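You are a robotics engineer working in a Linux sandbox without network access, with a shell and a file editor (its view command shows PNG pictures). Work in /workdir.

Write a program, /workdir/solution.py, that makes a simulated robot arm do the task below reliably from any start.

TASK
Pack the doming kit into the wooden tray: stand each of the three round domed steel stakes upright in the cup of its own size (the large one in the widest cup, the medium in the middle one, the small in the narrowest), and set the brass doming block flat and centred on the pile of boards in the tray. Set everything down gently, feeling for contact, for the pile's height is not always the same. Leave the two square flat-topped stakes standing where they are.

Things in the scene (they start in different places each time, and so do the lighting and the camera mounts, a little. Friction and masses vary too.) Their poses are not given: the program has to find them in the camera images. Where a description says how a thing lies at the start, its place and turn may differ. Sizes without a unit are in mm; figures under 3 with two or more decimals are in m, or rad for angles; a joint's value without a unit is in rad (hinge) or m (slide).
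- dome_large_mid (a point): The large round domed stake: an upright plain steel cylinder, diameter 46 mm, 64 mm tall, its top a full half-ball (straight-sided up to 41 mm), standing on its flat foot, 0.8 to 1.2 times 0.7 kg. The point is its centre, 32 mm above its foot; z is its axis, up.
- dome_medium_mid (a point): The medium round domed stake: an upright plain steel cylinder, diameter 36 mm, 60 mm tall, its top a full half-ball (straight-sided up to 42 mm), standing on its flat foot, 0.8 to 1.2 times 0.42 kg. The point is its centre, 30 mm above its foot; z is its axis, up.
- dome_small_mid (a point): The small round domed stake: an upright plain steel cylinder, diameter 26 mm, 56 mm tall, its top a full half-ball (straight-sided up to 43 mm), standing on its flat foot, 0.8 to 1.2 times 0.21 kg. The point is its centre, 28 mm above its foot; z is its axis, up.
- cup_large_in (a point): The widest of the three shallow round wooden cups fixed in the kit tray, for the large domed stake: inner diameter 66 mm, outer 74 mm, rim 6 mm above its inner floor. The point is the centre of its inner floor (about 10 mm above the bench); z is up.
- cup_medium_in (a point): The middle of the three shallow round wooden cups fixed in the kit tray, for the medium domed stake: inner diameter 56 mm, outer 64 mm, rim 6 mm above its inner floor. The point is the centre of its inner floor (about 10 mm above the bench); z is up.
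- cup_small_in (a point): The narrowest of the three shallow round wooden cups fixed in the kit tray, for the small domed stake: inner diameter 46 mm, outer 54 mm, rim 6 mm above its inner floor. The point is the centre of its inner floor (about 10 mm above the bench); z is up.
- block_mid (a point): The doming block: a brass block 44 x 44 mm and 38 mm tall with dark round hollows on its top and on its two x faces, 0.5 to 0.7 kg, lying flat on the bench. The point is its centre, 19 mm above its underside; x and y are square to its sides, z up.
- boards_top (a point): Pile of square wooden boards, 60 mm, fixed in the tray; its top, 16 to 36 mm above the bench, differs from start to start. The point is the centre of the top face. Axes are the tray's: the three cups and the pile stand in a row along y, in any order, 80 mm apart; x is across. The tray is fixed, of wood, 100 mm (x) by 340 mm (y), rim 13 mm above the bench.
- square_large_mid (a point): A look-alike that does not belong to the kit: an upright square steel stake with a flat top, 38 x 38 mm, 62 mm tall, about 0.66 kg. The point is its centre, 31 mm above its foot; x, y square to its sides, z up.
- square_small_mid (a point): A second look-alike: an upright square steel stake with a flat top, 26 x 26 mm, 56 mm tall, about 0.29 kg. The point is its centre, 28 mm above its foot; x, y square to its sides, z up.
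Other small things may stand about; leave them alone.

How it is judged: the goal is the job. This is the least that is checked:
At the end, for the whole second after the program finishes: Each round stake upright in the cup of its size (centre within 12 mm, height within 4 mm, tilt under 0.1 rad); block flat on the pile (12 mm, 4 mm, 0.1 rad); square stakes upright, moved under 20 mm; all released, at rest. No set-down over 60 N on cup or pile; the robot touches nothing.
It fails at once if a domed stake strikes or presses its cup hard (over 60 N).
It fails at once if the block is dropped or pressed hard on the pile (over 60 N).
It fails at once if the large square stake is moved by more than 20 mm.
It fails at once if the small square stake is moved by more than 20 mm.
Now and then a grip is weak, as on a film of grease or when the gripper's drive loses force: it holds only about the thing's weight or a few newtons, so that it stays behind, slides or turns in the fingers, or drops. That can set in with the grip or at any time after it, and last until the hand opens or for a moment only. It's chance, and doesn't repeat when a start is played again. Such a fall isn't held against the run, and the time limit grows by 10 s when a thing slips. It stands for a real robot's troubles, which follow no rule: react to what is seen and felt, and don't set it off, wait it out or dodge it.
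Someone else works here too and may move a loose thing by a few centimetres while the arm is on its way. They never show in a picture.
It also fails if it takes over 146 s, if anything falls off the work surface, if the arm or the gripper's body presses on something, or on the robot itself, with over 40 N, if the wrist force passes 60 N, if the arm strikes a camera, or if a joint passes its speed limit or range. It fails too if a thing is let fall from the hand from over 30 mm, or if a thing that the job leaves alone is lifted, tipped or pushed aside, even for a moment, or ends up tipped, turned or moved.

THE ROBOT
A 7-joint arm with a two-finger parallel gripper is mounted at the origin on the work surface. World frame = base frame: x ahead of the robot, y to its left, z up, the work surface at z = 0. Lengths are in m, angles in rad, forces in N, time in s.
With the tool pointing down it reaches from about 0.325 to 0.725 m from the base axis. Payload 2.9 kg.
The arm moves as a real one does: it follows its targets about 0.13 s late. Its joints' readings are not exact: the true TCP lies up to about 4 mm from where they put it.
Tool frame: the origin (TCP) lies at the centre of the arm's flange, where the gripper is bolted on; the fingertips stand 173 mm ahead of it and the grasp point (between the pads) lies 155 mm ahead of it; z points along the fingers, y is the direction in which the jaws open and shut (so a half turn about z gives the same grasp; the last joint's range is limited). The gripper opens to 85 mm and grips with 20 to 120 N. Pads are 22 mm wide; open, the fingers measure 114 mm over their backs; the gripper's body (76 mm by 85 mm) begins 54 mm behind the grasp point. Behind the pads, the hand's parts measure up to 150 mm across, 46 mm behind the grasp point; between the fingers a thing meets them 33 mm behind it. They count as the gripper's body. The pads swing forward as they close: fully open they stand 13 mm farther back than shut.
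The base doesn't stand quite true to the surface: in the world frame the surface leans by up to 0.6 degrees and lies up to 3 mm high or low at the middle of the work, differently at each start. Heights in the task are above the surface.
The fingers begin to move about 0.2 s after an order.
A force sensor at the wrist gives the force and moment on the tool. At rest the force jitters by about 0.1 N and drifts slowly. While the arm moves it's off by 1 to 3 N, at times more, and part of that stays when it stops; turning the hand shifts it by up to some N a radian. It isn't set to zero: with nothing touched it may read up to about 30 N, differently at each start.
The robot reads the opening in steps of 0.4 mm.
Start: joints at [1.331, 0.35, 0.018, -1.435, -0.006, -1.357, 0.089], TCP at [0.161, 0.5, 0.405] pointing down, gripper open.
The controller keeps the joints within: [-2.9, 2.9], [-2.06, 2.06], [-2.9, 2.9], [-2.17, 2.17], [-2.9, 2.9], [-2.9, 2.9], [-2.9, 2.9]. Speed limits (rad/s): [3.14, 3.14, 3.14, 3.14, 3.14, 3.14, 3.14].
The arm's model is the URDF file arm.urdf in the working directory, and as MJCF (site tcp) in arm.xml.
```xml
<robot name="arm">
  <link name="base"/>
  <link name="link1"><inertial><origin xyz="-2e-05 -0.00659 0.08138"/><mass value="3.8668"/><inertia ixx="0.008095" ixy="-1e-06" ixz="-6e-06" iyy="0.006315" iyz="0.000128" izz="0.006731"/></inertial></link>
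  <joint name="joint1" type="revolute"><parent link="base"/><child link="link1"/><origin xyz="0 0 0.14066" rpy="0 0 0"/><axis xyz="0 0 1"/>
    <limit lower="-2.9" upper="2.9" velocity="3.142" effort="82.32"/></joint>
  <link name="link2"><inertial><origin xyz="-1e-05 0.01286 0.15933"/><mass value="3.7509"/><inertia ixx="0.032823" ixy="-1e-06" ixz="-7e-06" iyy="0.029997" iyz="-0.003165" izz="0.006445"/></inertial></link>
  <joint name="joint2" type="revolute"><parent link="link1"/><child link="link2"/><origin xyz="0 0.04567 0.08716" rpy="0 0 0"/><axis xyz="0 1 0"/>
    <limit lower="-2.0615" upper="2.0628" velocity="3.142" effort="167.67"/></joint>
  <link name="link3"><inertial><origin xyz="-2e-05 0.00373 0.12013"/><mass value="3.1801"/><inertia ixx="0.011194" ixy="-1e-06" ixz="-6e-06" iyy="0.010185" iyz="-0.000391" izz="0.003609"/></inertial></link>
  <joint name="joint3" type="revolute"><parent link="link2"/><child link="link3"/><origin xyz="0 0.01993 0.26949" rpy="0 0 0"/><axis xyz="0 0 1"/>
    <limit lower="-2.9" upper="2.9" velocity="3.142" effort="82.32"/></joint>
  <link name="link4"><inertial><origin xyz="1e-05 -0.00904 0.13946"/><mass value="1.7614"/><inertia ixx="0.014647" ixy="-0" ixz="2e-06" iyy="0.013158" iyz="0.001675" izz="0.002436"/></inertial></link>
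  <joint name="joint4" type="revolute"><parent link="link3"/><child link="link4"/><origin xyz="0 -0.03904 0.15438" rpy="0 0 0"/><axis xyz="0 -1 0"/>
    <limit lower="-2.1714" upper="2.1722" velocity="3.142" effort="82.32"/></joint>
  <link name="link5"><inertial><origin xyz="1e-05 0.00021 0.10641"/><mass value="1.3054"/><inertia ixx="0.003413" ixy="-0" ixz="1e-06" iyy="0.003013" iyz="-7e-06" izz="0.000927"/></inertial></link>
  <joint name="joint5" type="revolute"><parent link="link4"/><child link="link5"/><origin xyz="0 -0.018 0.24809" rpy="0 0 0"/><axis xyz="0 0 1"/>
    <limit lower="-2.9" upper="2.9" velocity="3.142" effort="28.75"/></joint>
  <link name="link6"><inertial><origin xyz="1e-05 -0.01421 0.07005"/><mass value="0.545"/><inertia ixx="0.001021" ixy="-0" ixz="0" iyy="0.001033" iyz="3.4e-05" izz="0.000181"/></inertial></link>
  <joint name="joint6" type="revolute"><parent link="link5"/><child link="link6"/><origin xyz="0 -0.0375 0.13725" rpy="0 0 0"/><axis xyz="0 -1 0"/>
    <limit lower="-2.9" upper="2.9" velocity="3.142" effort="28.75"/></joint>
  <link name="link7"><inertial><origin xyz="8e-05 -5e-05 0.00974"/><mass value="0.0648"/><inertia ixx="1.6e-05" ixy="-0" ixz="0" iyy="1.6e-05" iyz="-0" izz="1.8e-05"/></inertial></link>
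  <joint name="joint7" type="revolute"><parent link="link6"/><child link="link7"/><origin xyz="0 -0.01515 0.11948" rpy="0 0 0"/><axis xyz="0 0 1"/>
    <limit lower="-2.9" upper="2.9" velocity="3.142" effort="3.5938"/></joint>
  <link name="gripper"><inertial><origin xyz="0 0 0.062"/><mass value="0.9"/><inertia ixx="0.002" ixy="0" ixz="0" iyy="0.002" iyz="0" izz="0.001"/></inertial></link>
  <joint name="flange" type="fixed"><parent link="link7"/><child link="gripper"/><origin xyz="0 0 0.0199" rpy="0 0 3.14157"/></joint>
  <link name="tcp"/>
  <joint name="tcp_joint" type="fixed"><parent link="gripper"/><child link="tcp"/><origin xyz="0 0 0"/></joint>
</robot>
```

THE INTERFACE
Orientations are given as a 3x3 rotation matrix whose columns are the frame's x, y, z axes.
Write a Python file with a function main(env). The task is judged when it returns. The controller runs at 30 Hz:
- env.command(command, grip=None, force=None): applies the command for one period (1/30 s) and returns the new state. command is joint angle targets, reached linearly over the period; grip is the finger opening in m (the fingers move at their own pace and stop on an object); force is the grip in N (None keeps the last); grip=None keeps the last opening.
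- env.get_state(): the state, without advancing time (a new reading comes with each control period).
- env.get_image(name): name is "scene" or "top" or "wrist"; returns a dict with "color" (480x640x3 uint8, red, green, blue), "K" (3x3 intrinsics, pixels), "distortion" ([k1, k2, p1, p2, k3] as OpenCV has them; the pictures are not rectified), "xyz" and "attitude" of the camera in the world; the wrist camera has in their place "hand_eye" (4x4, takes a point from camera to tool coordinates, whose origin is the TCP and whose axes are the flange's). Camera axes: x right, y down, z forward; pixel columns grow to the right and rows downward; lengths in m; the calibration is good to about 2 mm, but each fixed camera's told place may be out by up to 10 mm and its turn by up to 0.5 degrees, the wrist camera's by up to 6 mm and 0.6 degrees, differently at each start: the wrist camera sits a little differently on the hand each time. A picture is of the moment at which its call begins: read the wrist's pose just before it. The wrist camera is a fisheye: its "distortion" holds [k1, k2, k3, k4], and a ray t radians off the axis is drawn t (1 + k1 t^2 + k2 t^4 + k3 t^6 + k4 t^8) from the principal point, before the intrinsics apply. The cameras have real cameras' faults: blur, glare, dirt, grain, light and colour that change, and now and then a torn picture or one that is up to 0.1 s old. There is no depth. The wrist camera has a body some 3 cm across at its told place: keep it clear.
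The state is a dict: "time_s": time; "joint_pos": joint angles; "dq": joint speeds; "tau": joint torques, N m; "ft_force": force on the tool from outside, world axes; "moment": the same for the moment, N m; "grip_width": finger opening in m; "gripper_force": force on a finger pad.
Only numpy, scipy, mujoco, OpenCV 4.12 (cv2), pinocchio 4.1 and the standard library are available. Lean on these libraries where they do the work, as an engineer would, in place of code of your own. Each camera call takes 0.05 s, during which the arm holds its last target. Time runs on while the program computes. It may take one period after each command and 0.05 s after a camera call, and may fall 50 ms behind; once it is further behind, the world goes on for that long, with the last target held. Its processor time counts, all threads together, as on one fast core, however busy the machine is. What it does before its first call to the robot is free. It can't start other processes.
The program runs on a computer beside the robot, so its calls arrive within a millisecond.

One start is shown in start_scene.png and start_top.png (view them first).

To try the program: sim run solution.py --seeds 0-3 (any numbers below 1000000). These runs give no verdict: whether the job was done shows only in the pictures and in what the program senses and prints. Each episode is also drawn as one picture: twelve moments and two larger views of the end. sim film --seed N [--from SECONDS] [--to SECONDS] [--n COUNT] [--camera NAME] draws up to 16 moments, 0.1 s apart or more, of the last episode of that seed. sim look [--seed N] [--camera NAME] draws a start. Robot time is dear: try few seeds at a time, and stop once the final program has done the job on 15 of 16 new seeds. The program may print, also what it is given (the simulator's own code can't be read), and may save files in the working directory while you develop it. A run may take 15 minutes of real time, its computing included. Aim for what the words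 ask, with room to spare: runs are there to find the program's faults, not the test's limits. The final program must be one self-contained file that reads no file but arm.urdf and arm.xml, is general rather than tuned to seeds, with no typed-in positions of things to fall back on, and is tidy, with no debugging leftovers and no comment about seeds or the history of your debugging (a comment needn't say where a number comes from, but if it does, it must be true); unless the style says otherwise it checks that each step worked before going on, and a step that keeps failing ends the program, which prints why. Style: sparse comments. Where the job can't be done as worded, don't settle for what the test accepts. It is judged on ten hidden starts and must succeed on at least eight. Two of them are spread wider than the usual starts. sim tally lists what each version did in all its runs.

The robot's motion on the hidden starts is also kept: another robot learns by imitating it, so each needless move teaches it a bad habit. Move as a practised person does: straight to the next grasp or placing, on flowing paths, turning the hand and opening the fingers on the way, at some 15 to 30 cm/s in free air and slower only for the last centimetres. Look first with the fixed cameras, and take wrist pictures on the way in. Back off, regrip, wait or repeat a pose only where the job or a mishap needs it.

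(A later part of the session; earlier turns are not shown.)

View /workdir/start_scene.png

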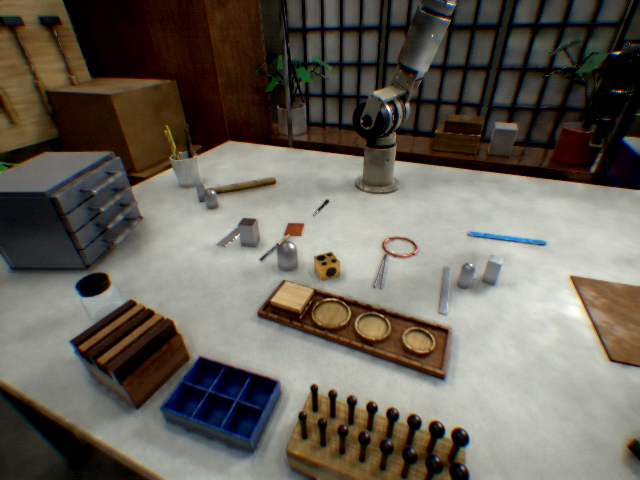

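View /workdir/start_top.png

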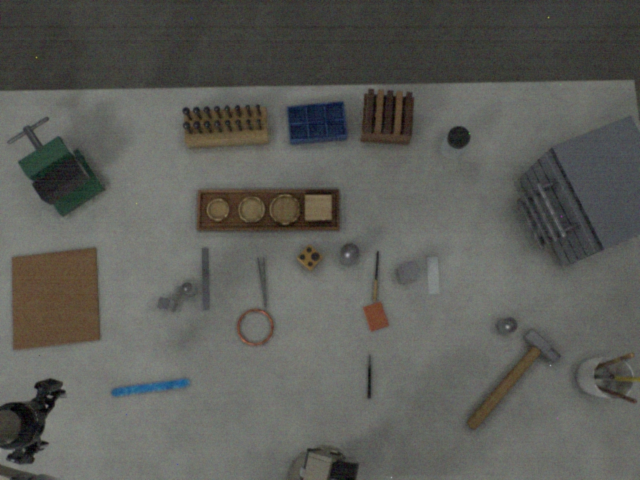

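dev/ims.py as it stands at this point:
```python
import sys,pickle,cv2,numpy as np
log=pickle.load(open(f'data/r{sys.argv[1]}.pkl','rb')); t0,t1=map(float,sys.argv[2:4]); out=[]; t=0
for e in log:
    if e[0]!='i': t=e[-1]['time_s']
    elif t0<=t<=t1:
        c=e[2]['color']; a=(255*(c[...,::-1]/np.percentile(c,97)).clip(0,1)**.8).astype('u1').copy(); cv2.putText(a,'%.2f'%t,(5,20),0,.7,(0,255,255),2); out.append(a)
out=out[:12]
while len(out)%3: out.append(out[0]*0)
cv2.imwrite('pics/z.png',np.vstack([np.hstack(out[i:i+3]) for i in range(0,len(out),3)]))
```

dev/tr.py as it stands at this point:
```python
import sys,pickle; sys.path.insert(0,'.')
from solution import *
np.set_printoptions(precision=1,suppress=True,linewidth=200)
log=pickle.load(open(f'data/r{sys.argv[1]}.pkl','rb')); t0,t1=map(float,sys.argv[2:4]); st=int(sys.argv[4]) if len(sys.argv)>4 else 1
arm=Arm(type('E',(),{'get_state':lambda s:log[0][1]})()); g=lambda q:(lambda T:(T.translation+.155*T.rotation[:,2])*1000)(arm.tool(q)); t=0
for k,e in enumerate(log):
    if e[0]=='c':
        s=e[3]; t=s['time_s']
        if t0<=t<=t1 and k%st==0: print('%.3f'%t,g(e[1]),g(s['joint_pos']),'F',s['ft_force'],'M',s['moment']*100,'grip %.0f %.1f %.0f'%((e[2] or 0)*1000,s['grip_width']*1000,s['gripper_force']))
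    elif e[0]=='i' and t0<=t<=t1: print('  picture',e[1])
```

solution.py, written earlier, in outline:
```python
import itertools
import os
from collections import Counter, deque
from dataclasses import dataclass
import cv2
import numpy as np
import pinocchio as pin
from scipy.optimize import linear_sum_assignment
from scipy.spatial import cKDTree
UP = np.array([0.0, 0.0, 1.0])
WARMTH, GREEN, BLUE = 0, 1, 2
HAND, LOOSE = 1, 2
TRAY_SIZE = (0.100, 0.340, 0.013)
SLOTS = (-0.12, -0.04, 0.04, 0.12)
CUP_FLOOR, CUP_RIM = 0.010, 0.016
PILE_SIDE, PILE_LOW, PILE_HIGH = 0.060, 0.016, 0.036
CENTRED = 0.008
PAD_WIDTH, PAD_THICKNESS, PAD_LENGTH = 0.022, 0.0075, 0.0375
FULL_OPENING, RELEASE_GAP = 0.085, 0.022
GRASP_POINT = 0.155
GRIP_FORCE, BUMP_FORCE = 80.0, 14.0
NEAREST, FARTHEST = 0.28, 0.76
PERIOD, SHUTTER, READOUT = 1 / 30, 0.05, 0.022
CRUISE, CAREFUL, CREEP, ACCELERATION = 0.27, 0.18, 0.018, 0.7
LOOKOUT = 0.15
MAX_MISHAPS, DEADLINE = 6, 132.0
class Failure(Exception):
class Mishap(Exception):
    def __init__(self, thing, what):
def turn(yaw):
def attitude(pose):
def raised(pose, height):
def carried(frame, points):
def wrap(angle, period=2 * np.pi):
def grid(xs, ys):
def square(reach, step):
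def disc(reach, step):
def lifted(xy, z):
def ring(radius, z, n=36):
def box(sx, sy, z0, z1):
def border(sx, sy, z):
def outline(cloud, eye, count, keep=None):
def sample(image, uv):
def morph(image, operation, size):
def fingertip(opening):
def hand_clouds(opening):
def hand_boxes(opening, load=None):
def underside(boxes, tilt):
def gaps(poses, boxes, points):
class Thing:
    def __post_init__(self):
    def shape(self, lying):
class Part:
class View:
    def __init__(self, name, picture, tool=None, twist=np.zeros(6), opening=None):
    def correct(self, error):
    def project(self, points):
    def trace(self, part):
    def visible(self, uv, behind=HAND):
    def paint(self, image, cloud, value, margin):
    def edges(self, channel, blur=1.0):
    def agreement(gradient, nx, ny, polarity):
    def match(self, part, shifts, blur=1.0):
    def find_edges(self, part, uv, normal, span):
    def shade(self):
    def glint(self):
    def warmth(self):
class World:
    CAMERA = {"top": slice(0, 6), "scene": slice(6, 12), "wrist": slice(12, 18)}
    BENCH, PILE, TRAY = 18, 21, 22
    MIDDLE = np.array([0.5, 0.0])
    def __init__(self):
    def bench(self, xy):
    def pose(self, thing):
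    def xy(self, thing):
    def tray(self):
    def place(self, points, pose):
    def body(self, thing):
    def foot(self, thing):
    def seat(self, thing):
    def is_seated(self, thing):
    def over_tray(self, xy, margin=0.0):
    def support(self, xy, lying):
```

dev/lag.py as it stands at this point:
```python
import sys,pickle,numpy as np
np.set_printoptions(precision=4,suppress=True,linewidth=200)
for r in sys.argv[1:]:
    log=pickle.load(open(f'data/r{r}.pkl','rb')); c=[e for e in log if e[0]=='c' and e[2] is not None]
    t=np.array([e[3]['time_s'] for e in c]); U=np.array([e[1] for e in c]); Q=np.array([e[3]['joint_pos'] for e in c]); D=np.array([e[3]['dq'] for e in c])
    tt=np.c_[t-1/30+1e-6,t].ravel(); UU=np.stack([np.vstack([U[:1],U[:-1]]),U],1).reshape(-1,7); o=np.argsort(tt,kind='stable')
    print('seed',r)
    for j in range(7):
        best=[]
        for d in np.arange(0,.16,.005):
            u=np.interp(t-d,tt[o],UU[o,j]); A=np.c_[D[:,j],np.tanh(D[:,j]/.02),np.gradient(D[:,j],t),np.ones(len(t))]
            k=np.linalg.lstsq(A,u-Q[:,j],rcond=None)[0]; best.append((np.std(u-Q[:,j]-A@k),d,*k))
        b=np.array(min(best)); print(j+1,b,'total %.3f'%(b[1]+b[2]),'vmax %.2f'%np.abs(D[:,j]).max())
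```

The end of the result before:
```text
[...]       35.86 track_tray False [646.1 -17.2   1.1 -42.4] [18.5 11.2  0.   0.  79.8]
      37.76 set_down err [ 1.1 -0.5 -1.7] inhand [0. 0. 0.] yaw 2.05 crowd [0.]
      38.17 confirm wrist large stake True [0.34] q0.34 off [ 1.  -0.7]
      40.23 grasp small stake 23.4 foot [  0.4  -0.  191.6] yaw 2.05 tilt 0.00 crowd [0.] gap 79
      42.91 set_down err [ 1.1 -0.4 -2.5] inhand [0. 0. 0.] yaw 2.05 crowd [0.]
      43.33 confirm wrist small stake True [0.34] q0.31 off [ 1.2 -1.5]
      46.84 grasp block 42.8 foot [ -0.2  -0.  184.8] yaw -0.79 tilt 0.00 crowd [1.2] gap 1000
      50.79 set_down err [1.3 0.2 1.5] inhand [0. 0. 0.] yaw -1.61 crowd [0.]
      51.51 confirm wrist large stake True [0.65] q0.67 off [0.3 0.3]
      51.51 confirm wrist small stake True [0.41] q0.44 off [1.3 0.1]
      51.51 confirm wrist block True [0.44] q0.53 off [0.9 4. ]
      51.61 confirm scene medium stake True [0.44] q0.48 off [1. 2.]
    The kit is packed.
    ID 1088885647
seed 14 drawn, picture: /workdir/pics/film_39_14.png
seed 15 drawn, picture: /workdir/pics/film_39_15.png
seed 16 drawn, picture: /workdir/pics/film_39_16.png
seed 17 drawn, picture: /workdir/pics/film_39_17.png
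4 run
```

```bash
cd /workdir && sim tally | tail -2; python dev/ims.py 16 2.5 8.3; python dev/tr.py 16 3 8.3 4 | cut -c1-150
```

View /workdir/pics/z.png

View /workdir/pics/film_39_16.png

```text
version 6, dev/rec.py: 7 runs, on seeds 11-17; peak wrist force 20 N, highest fall 78 mm, largest shift of a thing to be left alone 188 mm
The program as it stands hasn't run.
3.058 [407.7 313.1  91.4] [403.7 316.6 126.3] F [ 8.3 -2.2 11.6] M [-30.5 -13.9  20.5] grip 74 74.1 0
  picture wrist
3.275 [409.1 312.8  51.3] [413.5 306.7  77.1] F [ 8.6 -2.  12. ] M [-26.8 -12.7  19.9] grip 74 74.1 0
3.408 [409.1 313.4  35.1] [413.1 308.6  55.7] F [ 8.9 -2.7 11.6] M [-26.  -11.   18.1] grip 74 74.1 0
  picture wrist
3.492 [409.  313.6  31.4] [413.2 309.   45.1] F [ 9.6 -3.  10.4] M [-28.2 -16.2  18.5] grip 74 74.1 0
3.625 [408.9 313.9  26.7] [411.  311.4  33.5] F [ 9.  -2.3 11.1] M [-26.2 -11.4  19.3] grip 74 74.1 0
3.758 [408.9 313.9  26.4] [409.8 312.8  28.2] F [ 9.3 -2.5 11.5] M [-27.3 -12.7  20.3] grip 35 74.1 0
3.892 [408.9 313.9  26.4] [409.3 313.6  27. ] F [ 9.2 -2.2 11.4] M [-26.8 -12.1  19.6] grip 35 70.5 0
4.025 [408.9 313.9  26.4] [409.2 313.7  26.7] F [ 9.3 -2.2 11.5] M [-26.6 -12.6  19.2] grip 35 51.1 0
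4.158 [408.9 313.9  26.4] [409.8 314.2  27. ] F [10.  -2.6 14.7] M [-40.2 -19.1  20.1] grip 35 42.8 86
  picture wrist
4.375 [408.9 313.9  46.4] [407.8 313.1  27.5] F [ 9.4 -2.5  2.4] M [-31.1 -17.4  20.2] grip 35 42.8 85
4.508 [408.9 313.9  81.5] [403.8 310.5  42.8] F [ 9.3 -2.5  3.4] M [-25.5 -12.5  20.3] grip 35 42.8 85
  picture wrist
4.592 [408.9 313.9  96. ] [405.2 311.2  61.6] F [ 9.3 -3.2  6.7] M [-29.6 -11.3  19.3] grip 35 42.8 85
4.725 [408.9 313.9 121.7] [405.9 312.1  91.4] F [ 8.7 -2.2  5.8] M [-27.4 -10.   19.7] grip 35 42.8 85
4.858 [414.6 307.8 139.8] [406.3 312.4 116.5] F [ 9.9 -2.5  5.6] M [-25.5 -13.2  19.4] grip 35 42.8 85
4.992 [433.9 287.2 153.8] [410.4 309.1 134.6] F [6.5 0.5 4.3] M [10.  17.5 19.7] grip 35 42.8 85
5.125 [457.9 261.7 161.3] [430.4 288.6 147.8] F [ 8.9 -1.3  5.7] M [-17.3  -7.4  19.6] grip 35 42.8 85
5.258 [482.2 235.7 164.6] [454.7 263.9 158.6] F [ 9.1 -3.2  5.8] M [-27.5 -11.   21.1] grip 35 42.8 85
5.392 [506.7 209.6 165.3] [479.6 237.7 162.7] F [ 8.7 -2.6  3.6] M [-29.2 -12.9  20.5] grip 35 42.8 85
5.525 [531.2 183.5 163.9] [504.6 211.  163.5] F [ 8.8 -2.2  4.7] M [-29.4 -12.8  20.7] grip 35 42.8 85
5.658 [555.6 157.5 160.6] [529.2 185.3 161.9] F [ 8.6 -2.   5.4] M [-29.2 -13.8  21.9] grip 35 42.8 85
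5.792 [579.8 131.6 155.2] [553.8 159.7 158.4] F [ 8.9 -2.4  4.5] M [-29.7 -14.6  21.5] grip 35 42.8 85
5.925 [608.2 101.4 145.7] [578.2 134.2 152.8] F [ 8.8 -2.3  5.2] M [-31.1 -15.5  22.3] grip 35 42.8 85
  picture wrist
6.008 [618.7  90.5 141.4] [594.7 118.3 147.5] F [10.5 -1.   3.4] M [-29.7 -29.3  22.6] grip 35 42.8 85
6.142 [642.   66.5 128.2] [617.7  90.8 138.6] F [ 8.5 -2.2  4.9] M [-30.7 -18.1  23.3] grip 35 42.8 85
  picture wrist
6.358 [669.7  37.8  94.3] [652.3  51.1 113.4] F [ 8.1 -3.3  6.3] M [-42.9   2.1  23.5] grip 35 42.8 85
6.492 [672.7  35.   70.8] [665.8  37.9  90.4] F [10.9 -4.9  4.6] M [-55.2 -25.1  24.1] grip 35 42.8 85
  picture wrist
6.575 [673.2  35.4  65.9] [668.8  36.7  76.7] F [ 9.  -2.4  2.5] M [-32.5 -19.1  23.9] grip 35 42.8 85
6.708 [674.   36.2  59.9] [672.2  36.4  65.6] F [ 9.4 -2.1  4.1] M [-30.2 -19.6  24.7] grip 35 42.8 85
6.842 [674.3  36.4  58.2] [673.   35.2  59.9] F [ 9.2 -2.3  4.3] M [-31.1 -13.6  23.9] grip 35 42.8 85
6.975 [674.3  36.4  55.8] [674.1  35.4  58.2] F [ 9.4 -2.5  5.2] M [-32.3 -16.9  24.2] grip 35 42.8 85
7.108 [674.3  36.4  53.4] [674.4  36.3  55.8] F [ 9.2 -2.3  4.7] M [-32.5 -16.6  24.3] grip 35 42.8 85
7.242 [674.3  36.4  51. ] [674.9  36.5  53.8] F [ 9.2 -2.5  4.8] M [-33.7 -15.9  24. ] grip 35 42.8 85
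7.375 [674.3  36.4  48.6] [675.5  36.6  51.8] F [ 9.5 -2.6  4.8] M [-32.7 -15.1  23.9] grip 35 42.8 85
7.508 [674.3  36.4  51.5] [675.6  36.6  51.4] F [ 6.9 -1.9 16.2] M [-4.7 35.4 25.5] grip 35 42.8 86
7.642 [674.3  36.4  51.5] [675.6  36.6  51.4] F [ 7.6 -2.2 15.4] M [-11.3  22.7  25.8] grip 66 42.8 86
7.775 [674.3  36.4  51.5] [675.5  36.6  51.1] F [ 8.8 -2.5 10.9] M [-34.  -10.4  23.2] grip 66 51.1 0
7.908 [674.3  36.4  56.1] [675.5  36.2  51.4] F [ 9.8 -2.4 11.6] M [-32.9 -18.5  23.5] grip 66 65.7 0
8.042 [674.3  36.4  73.2] [671.6  36.1  52.5] F [ 9.5 -2.6  9.9] M [-32.3 -16.6  23.9] grip 66 66.1 0
8.175 [670.5  34.9  98.1] [671.6  36.   71.5] F [ 9.4 -2.7 11.4] M [-31.9 -18.4  24. ] grip 66 66.1 0
  picture wrist
8.258 [662.8  31.9 106.1] [672.3  36.   87.2] F [ 9.1 -2.9 12.1] M [-33.4 -16.2  24. ] grip 66 66.1 0
```

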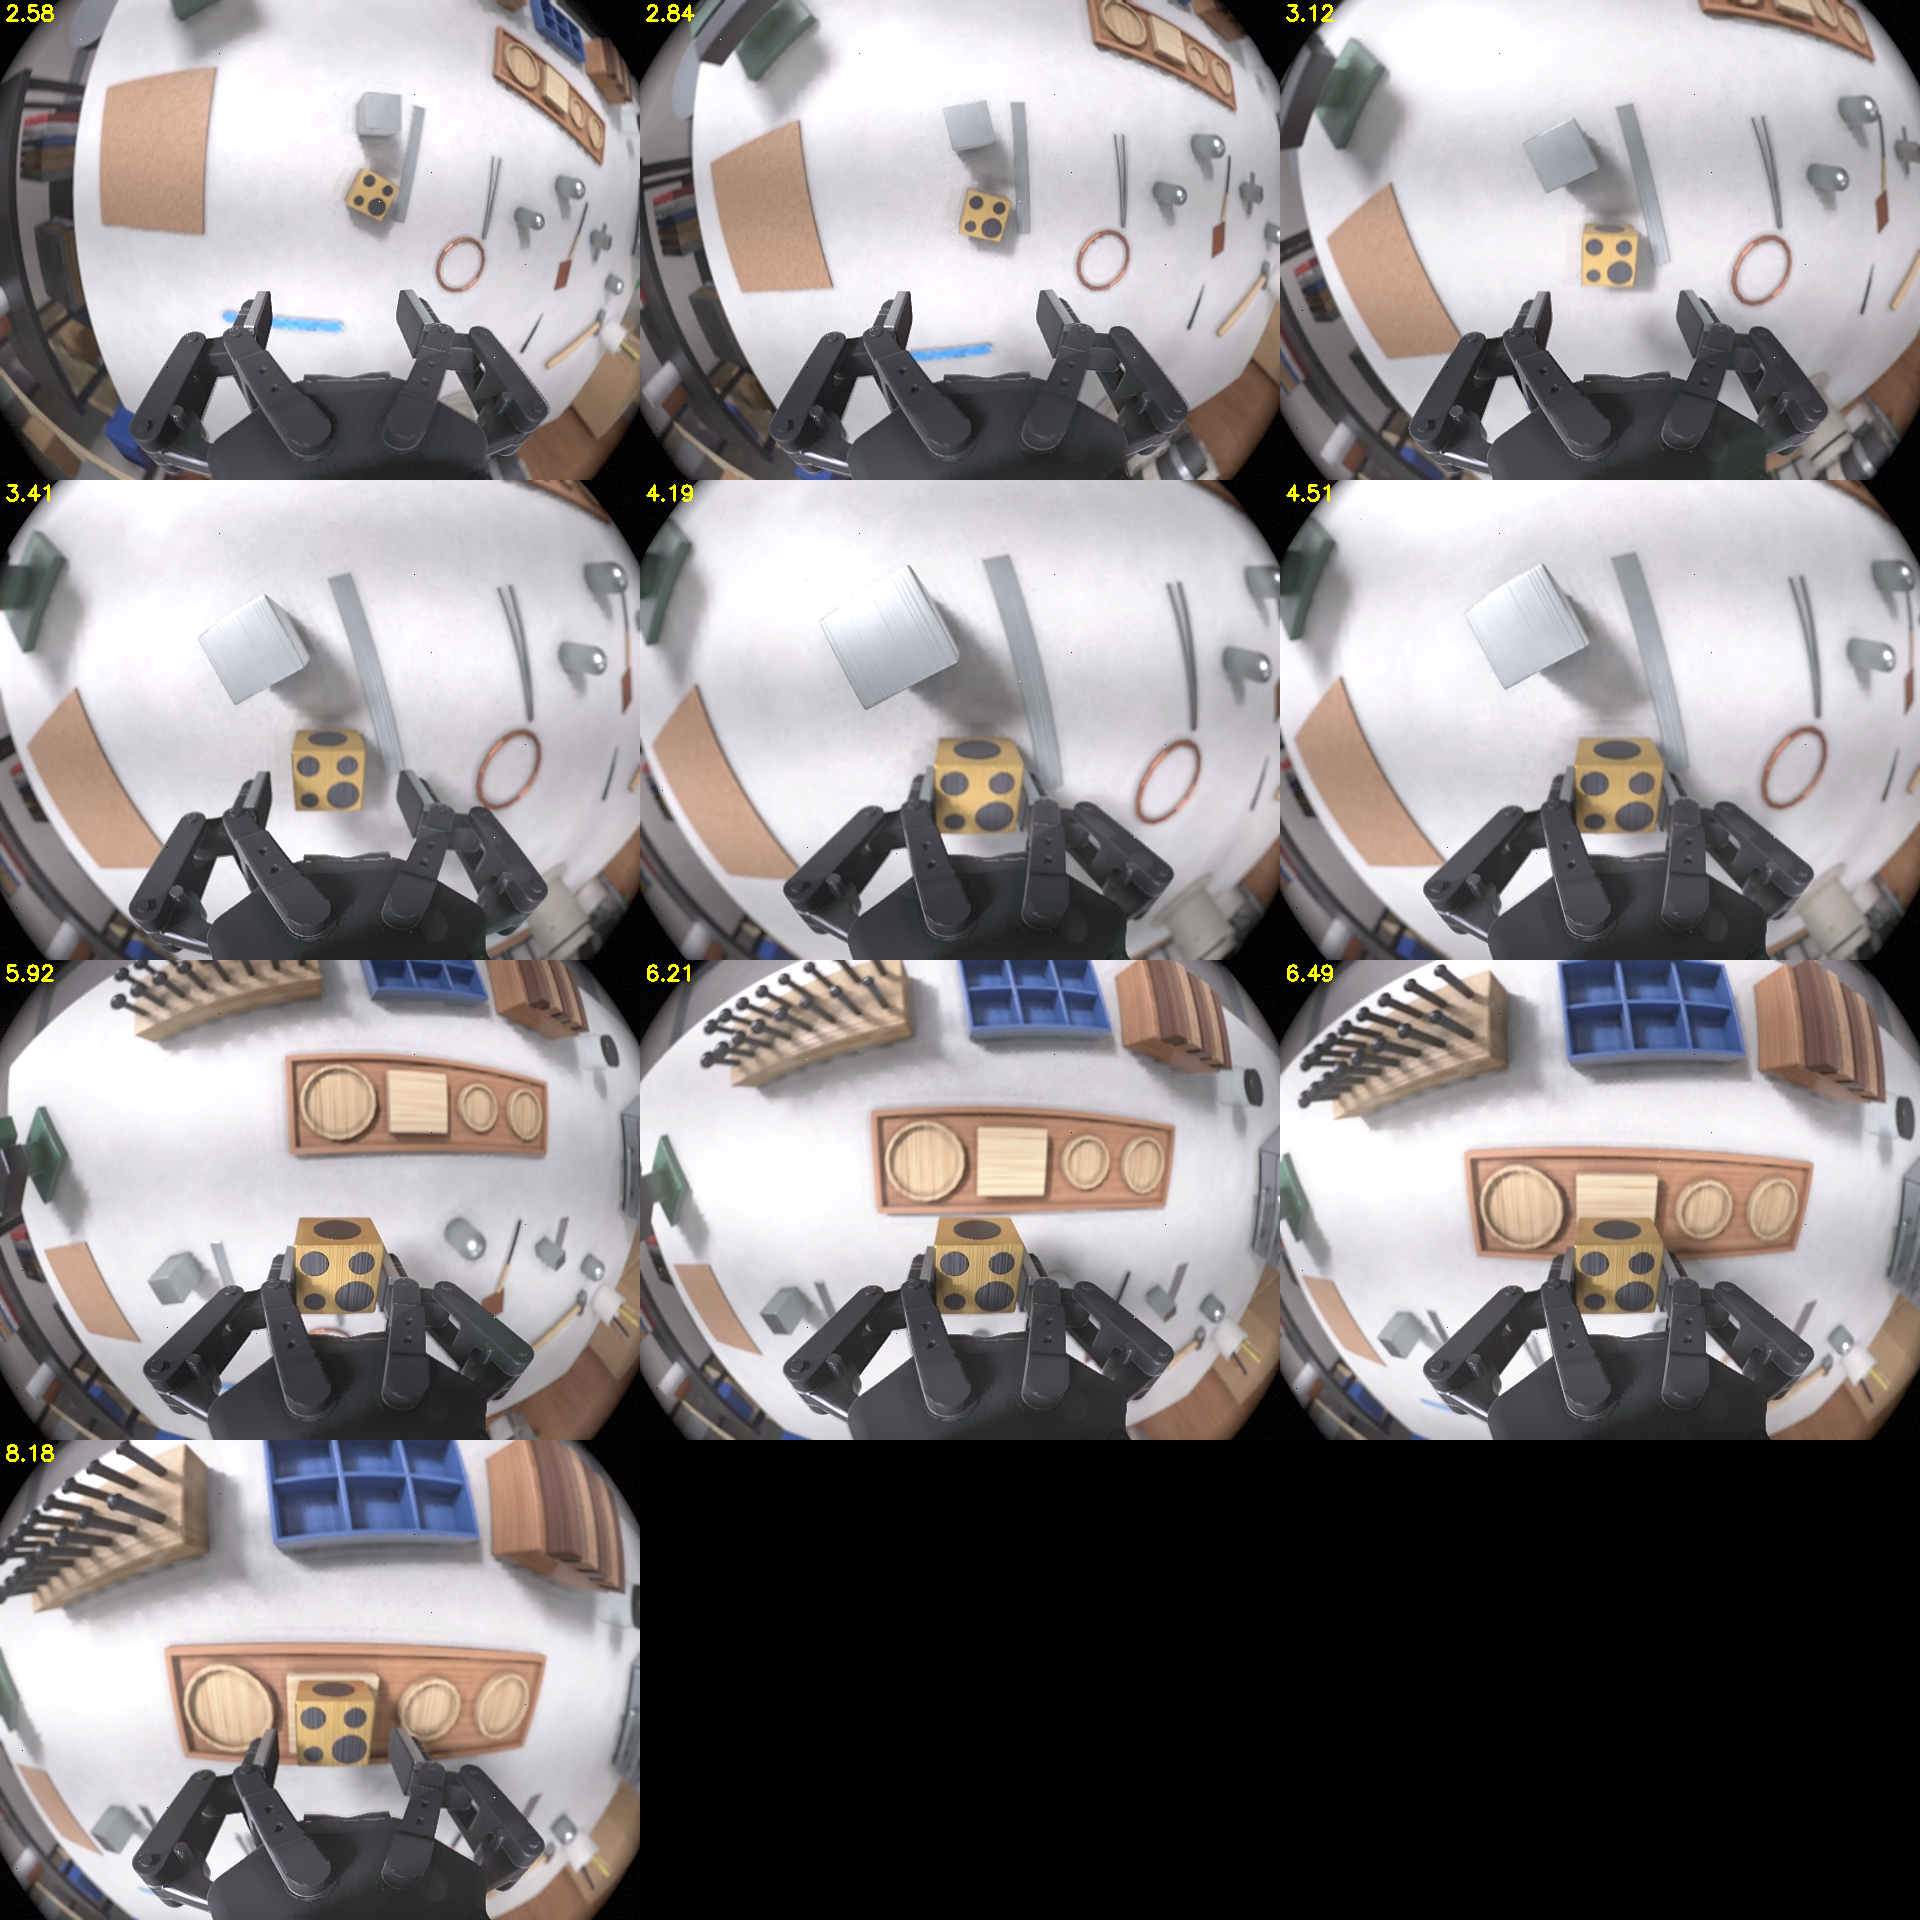

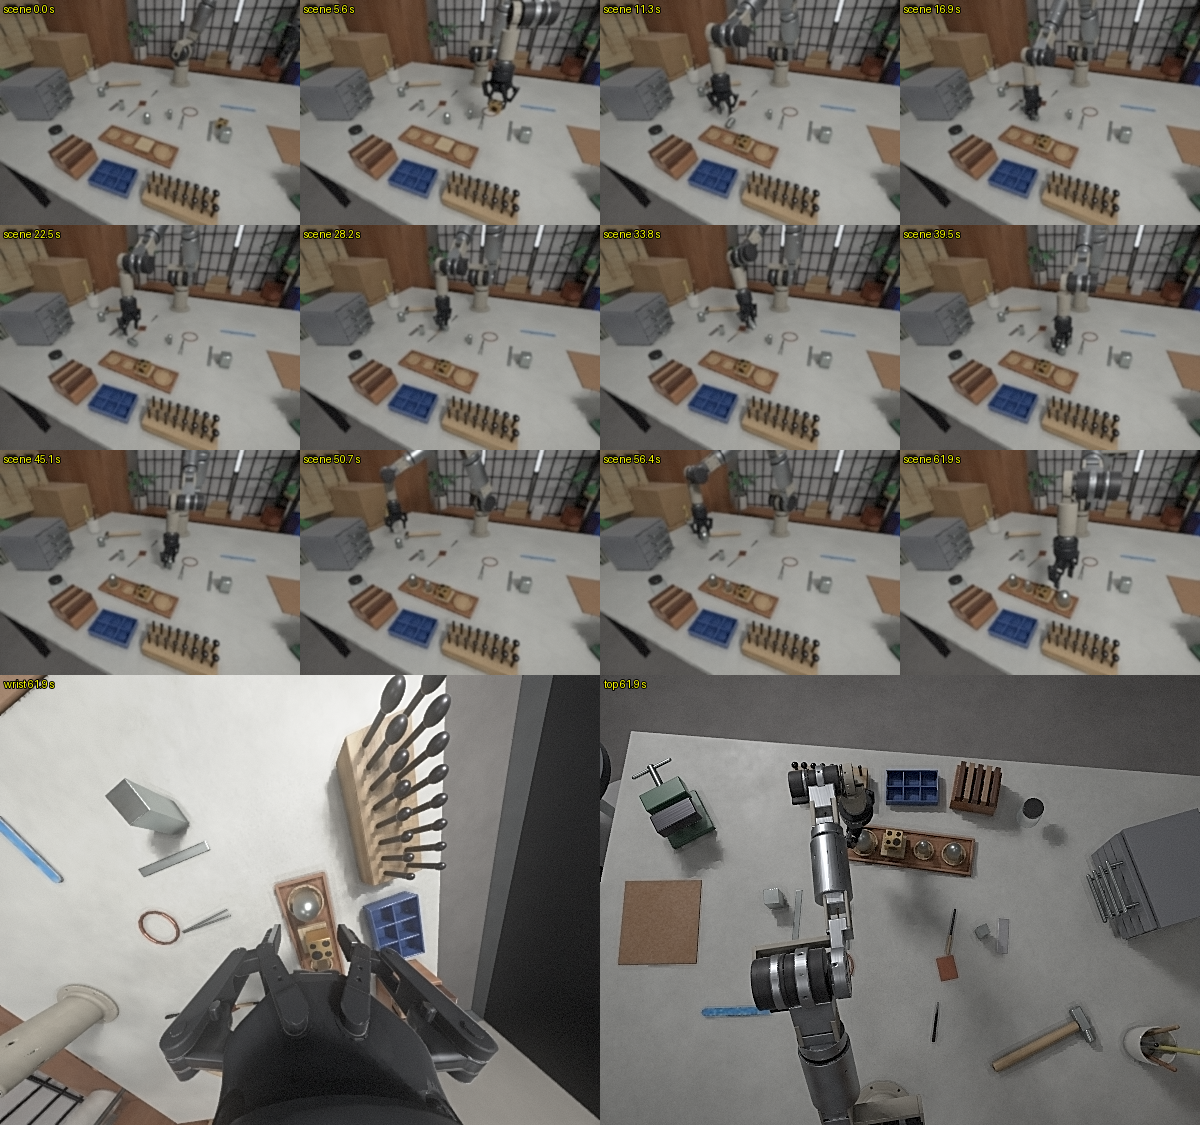

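```bash
cd /workdir && cat > dev/bl.py <<'E'
import sys,pickle; sys.path.insert(0,'.')
from solution import *
np.set_printoptions(precision=1,suppress=True,linewidth=200)
class Stop(Exception): pass
class Env:
    def __init__(s,r,T): s.log=pickle.load(open(f'data/r{r}.pkl','rb')); s.k=0; s.T=T
    def nx(s,kind):
        while s.log[s.k][0]!=kind: s.k+=1
        s.k+=1; r=s.log[s.k-1][-1]
        if kind!='i' and r['time_s']>s.T: raise Stop
        return r
    def command(s,*a,**k): return s.nx('c')
    def get_state(s): return s.nx('s')
    def get_image(s,n): return s.nx('i')
out=[]; P=None
def draw(v,clouds,txt):
    Z=3; a=cv2.resize((255*(v.color[...,::-1]/np.percentile(v.color,97)).clip(0,1)).astype('u1'),None,fx=Z,fy=Z,interpolation=2)
    for c in clouds[::-1]:
        uv=v.trace(Part(c,count=50))[1]
        for u in uv: cv2.circle(a,tuple(np.int32((u+.5)*Z)),1,(0,0,255),-1)
    m=np.int32(uv.mean(0)*Z).clip(180,1260); a=a[m[1]-180:m[1]+180,m[0]-180:m[0]+180].copy(); cv2.putText(a,txt,(5,20),0,.6,(255,0,0),2); out.append(a)
def hook(cls,name,f):
    g=getattr(cls,name)
    def h(self,*a,**k):
        r=g(self,*a,**k); f(self,r,*a); return r
    setattr(cls,name,h)
hook(World,'track',lambda w,r,v,t,*a:t is w.block and P.arm.actual()[2]<.14 and draw(v,[w.body(t)],'track'))
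n=[0]
def insp(h,r,v):
    if h.thing.name=='block' and (n[0] is not h):
        n[0]=h; sh=np.arange(-.009,.0091,.001)[:,None]*[1,0,0]; hid=v.hidden.copy(); v.hidden[:]=0; P.world.mask(v,h.thing)
        print('inspect',h.offset*1000,(100*v.match(Part(carried(v.tool,h.cloud),channel=BLUE,polarity=0,count=64),sh@v.tool.rotation.T)).round()); v.hidden=hid
        draw(v,[carried(v.tool,h.cloud)],'hold')
hook(Hold,'inspect',insp)
hook(World,'confirm',lambda w,r,v,t:t is w.block and draw(v,[w.body(t),w.slot_part(t,w.slot[t]).cloud],'conf %s z%.0f p%.0f'%((w.xy(t)-w.seat(t)[:2])*1000,w.pose(t)[2]*1000,w.x[21]*1000)))
for r in sys.argv[1:]:
    P=Packer(Env(r,8.4))
    try: P.run()
    except Stop: pass
    out+= [out[0]*0]*(-len(out)%5)
cv2.imwrite('pics/z.png',np.vstack([np.hstack(out[i:i+5]) for i in range(0,len(out),5)]))
E
OMP_NUM_THREADS=1 python dev/bl.py 14 15 16
```

View /workdir/pics/z.png

```text
inspect -0.9999999999999922 [ 8.  9. 12. 12. 11.  9. 17. 31. 40. 37. 31. 26. 19. 14. 12.  8.  9. 15. 19.]
inspect 2.0000000000000107 [ 6.  7.  6.  3.  2.  5.  8. 10. 13. 21. 33. 37. 32. 33. 35. 26. 16. 12. 12.]
inspect 1.0000000000000095 [ 2.  1.  5.  6.  9. 10.  9. 11. 19. 37. 47. 39. 22. 11. 11. 14. 13. 12. 10.]
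```

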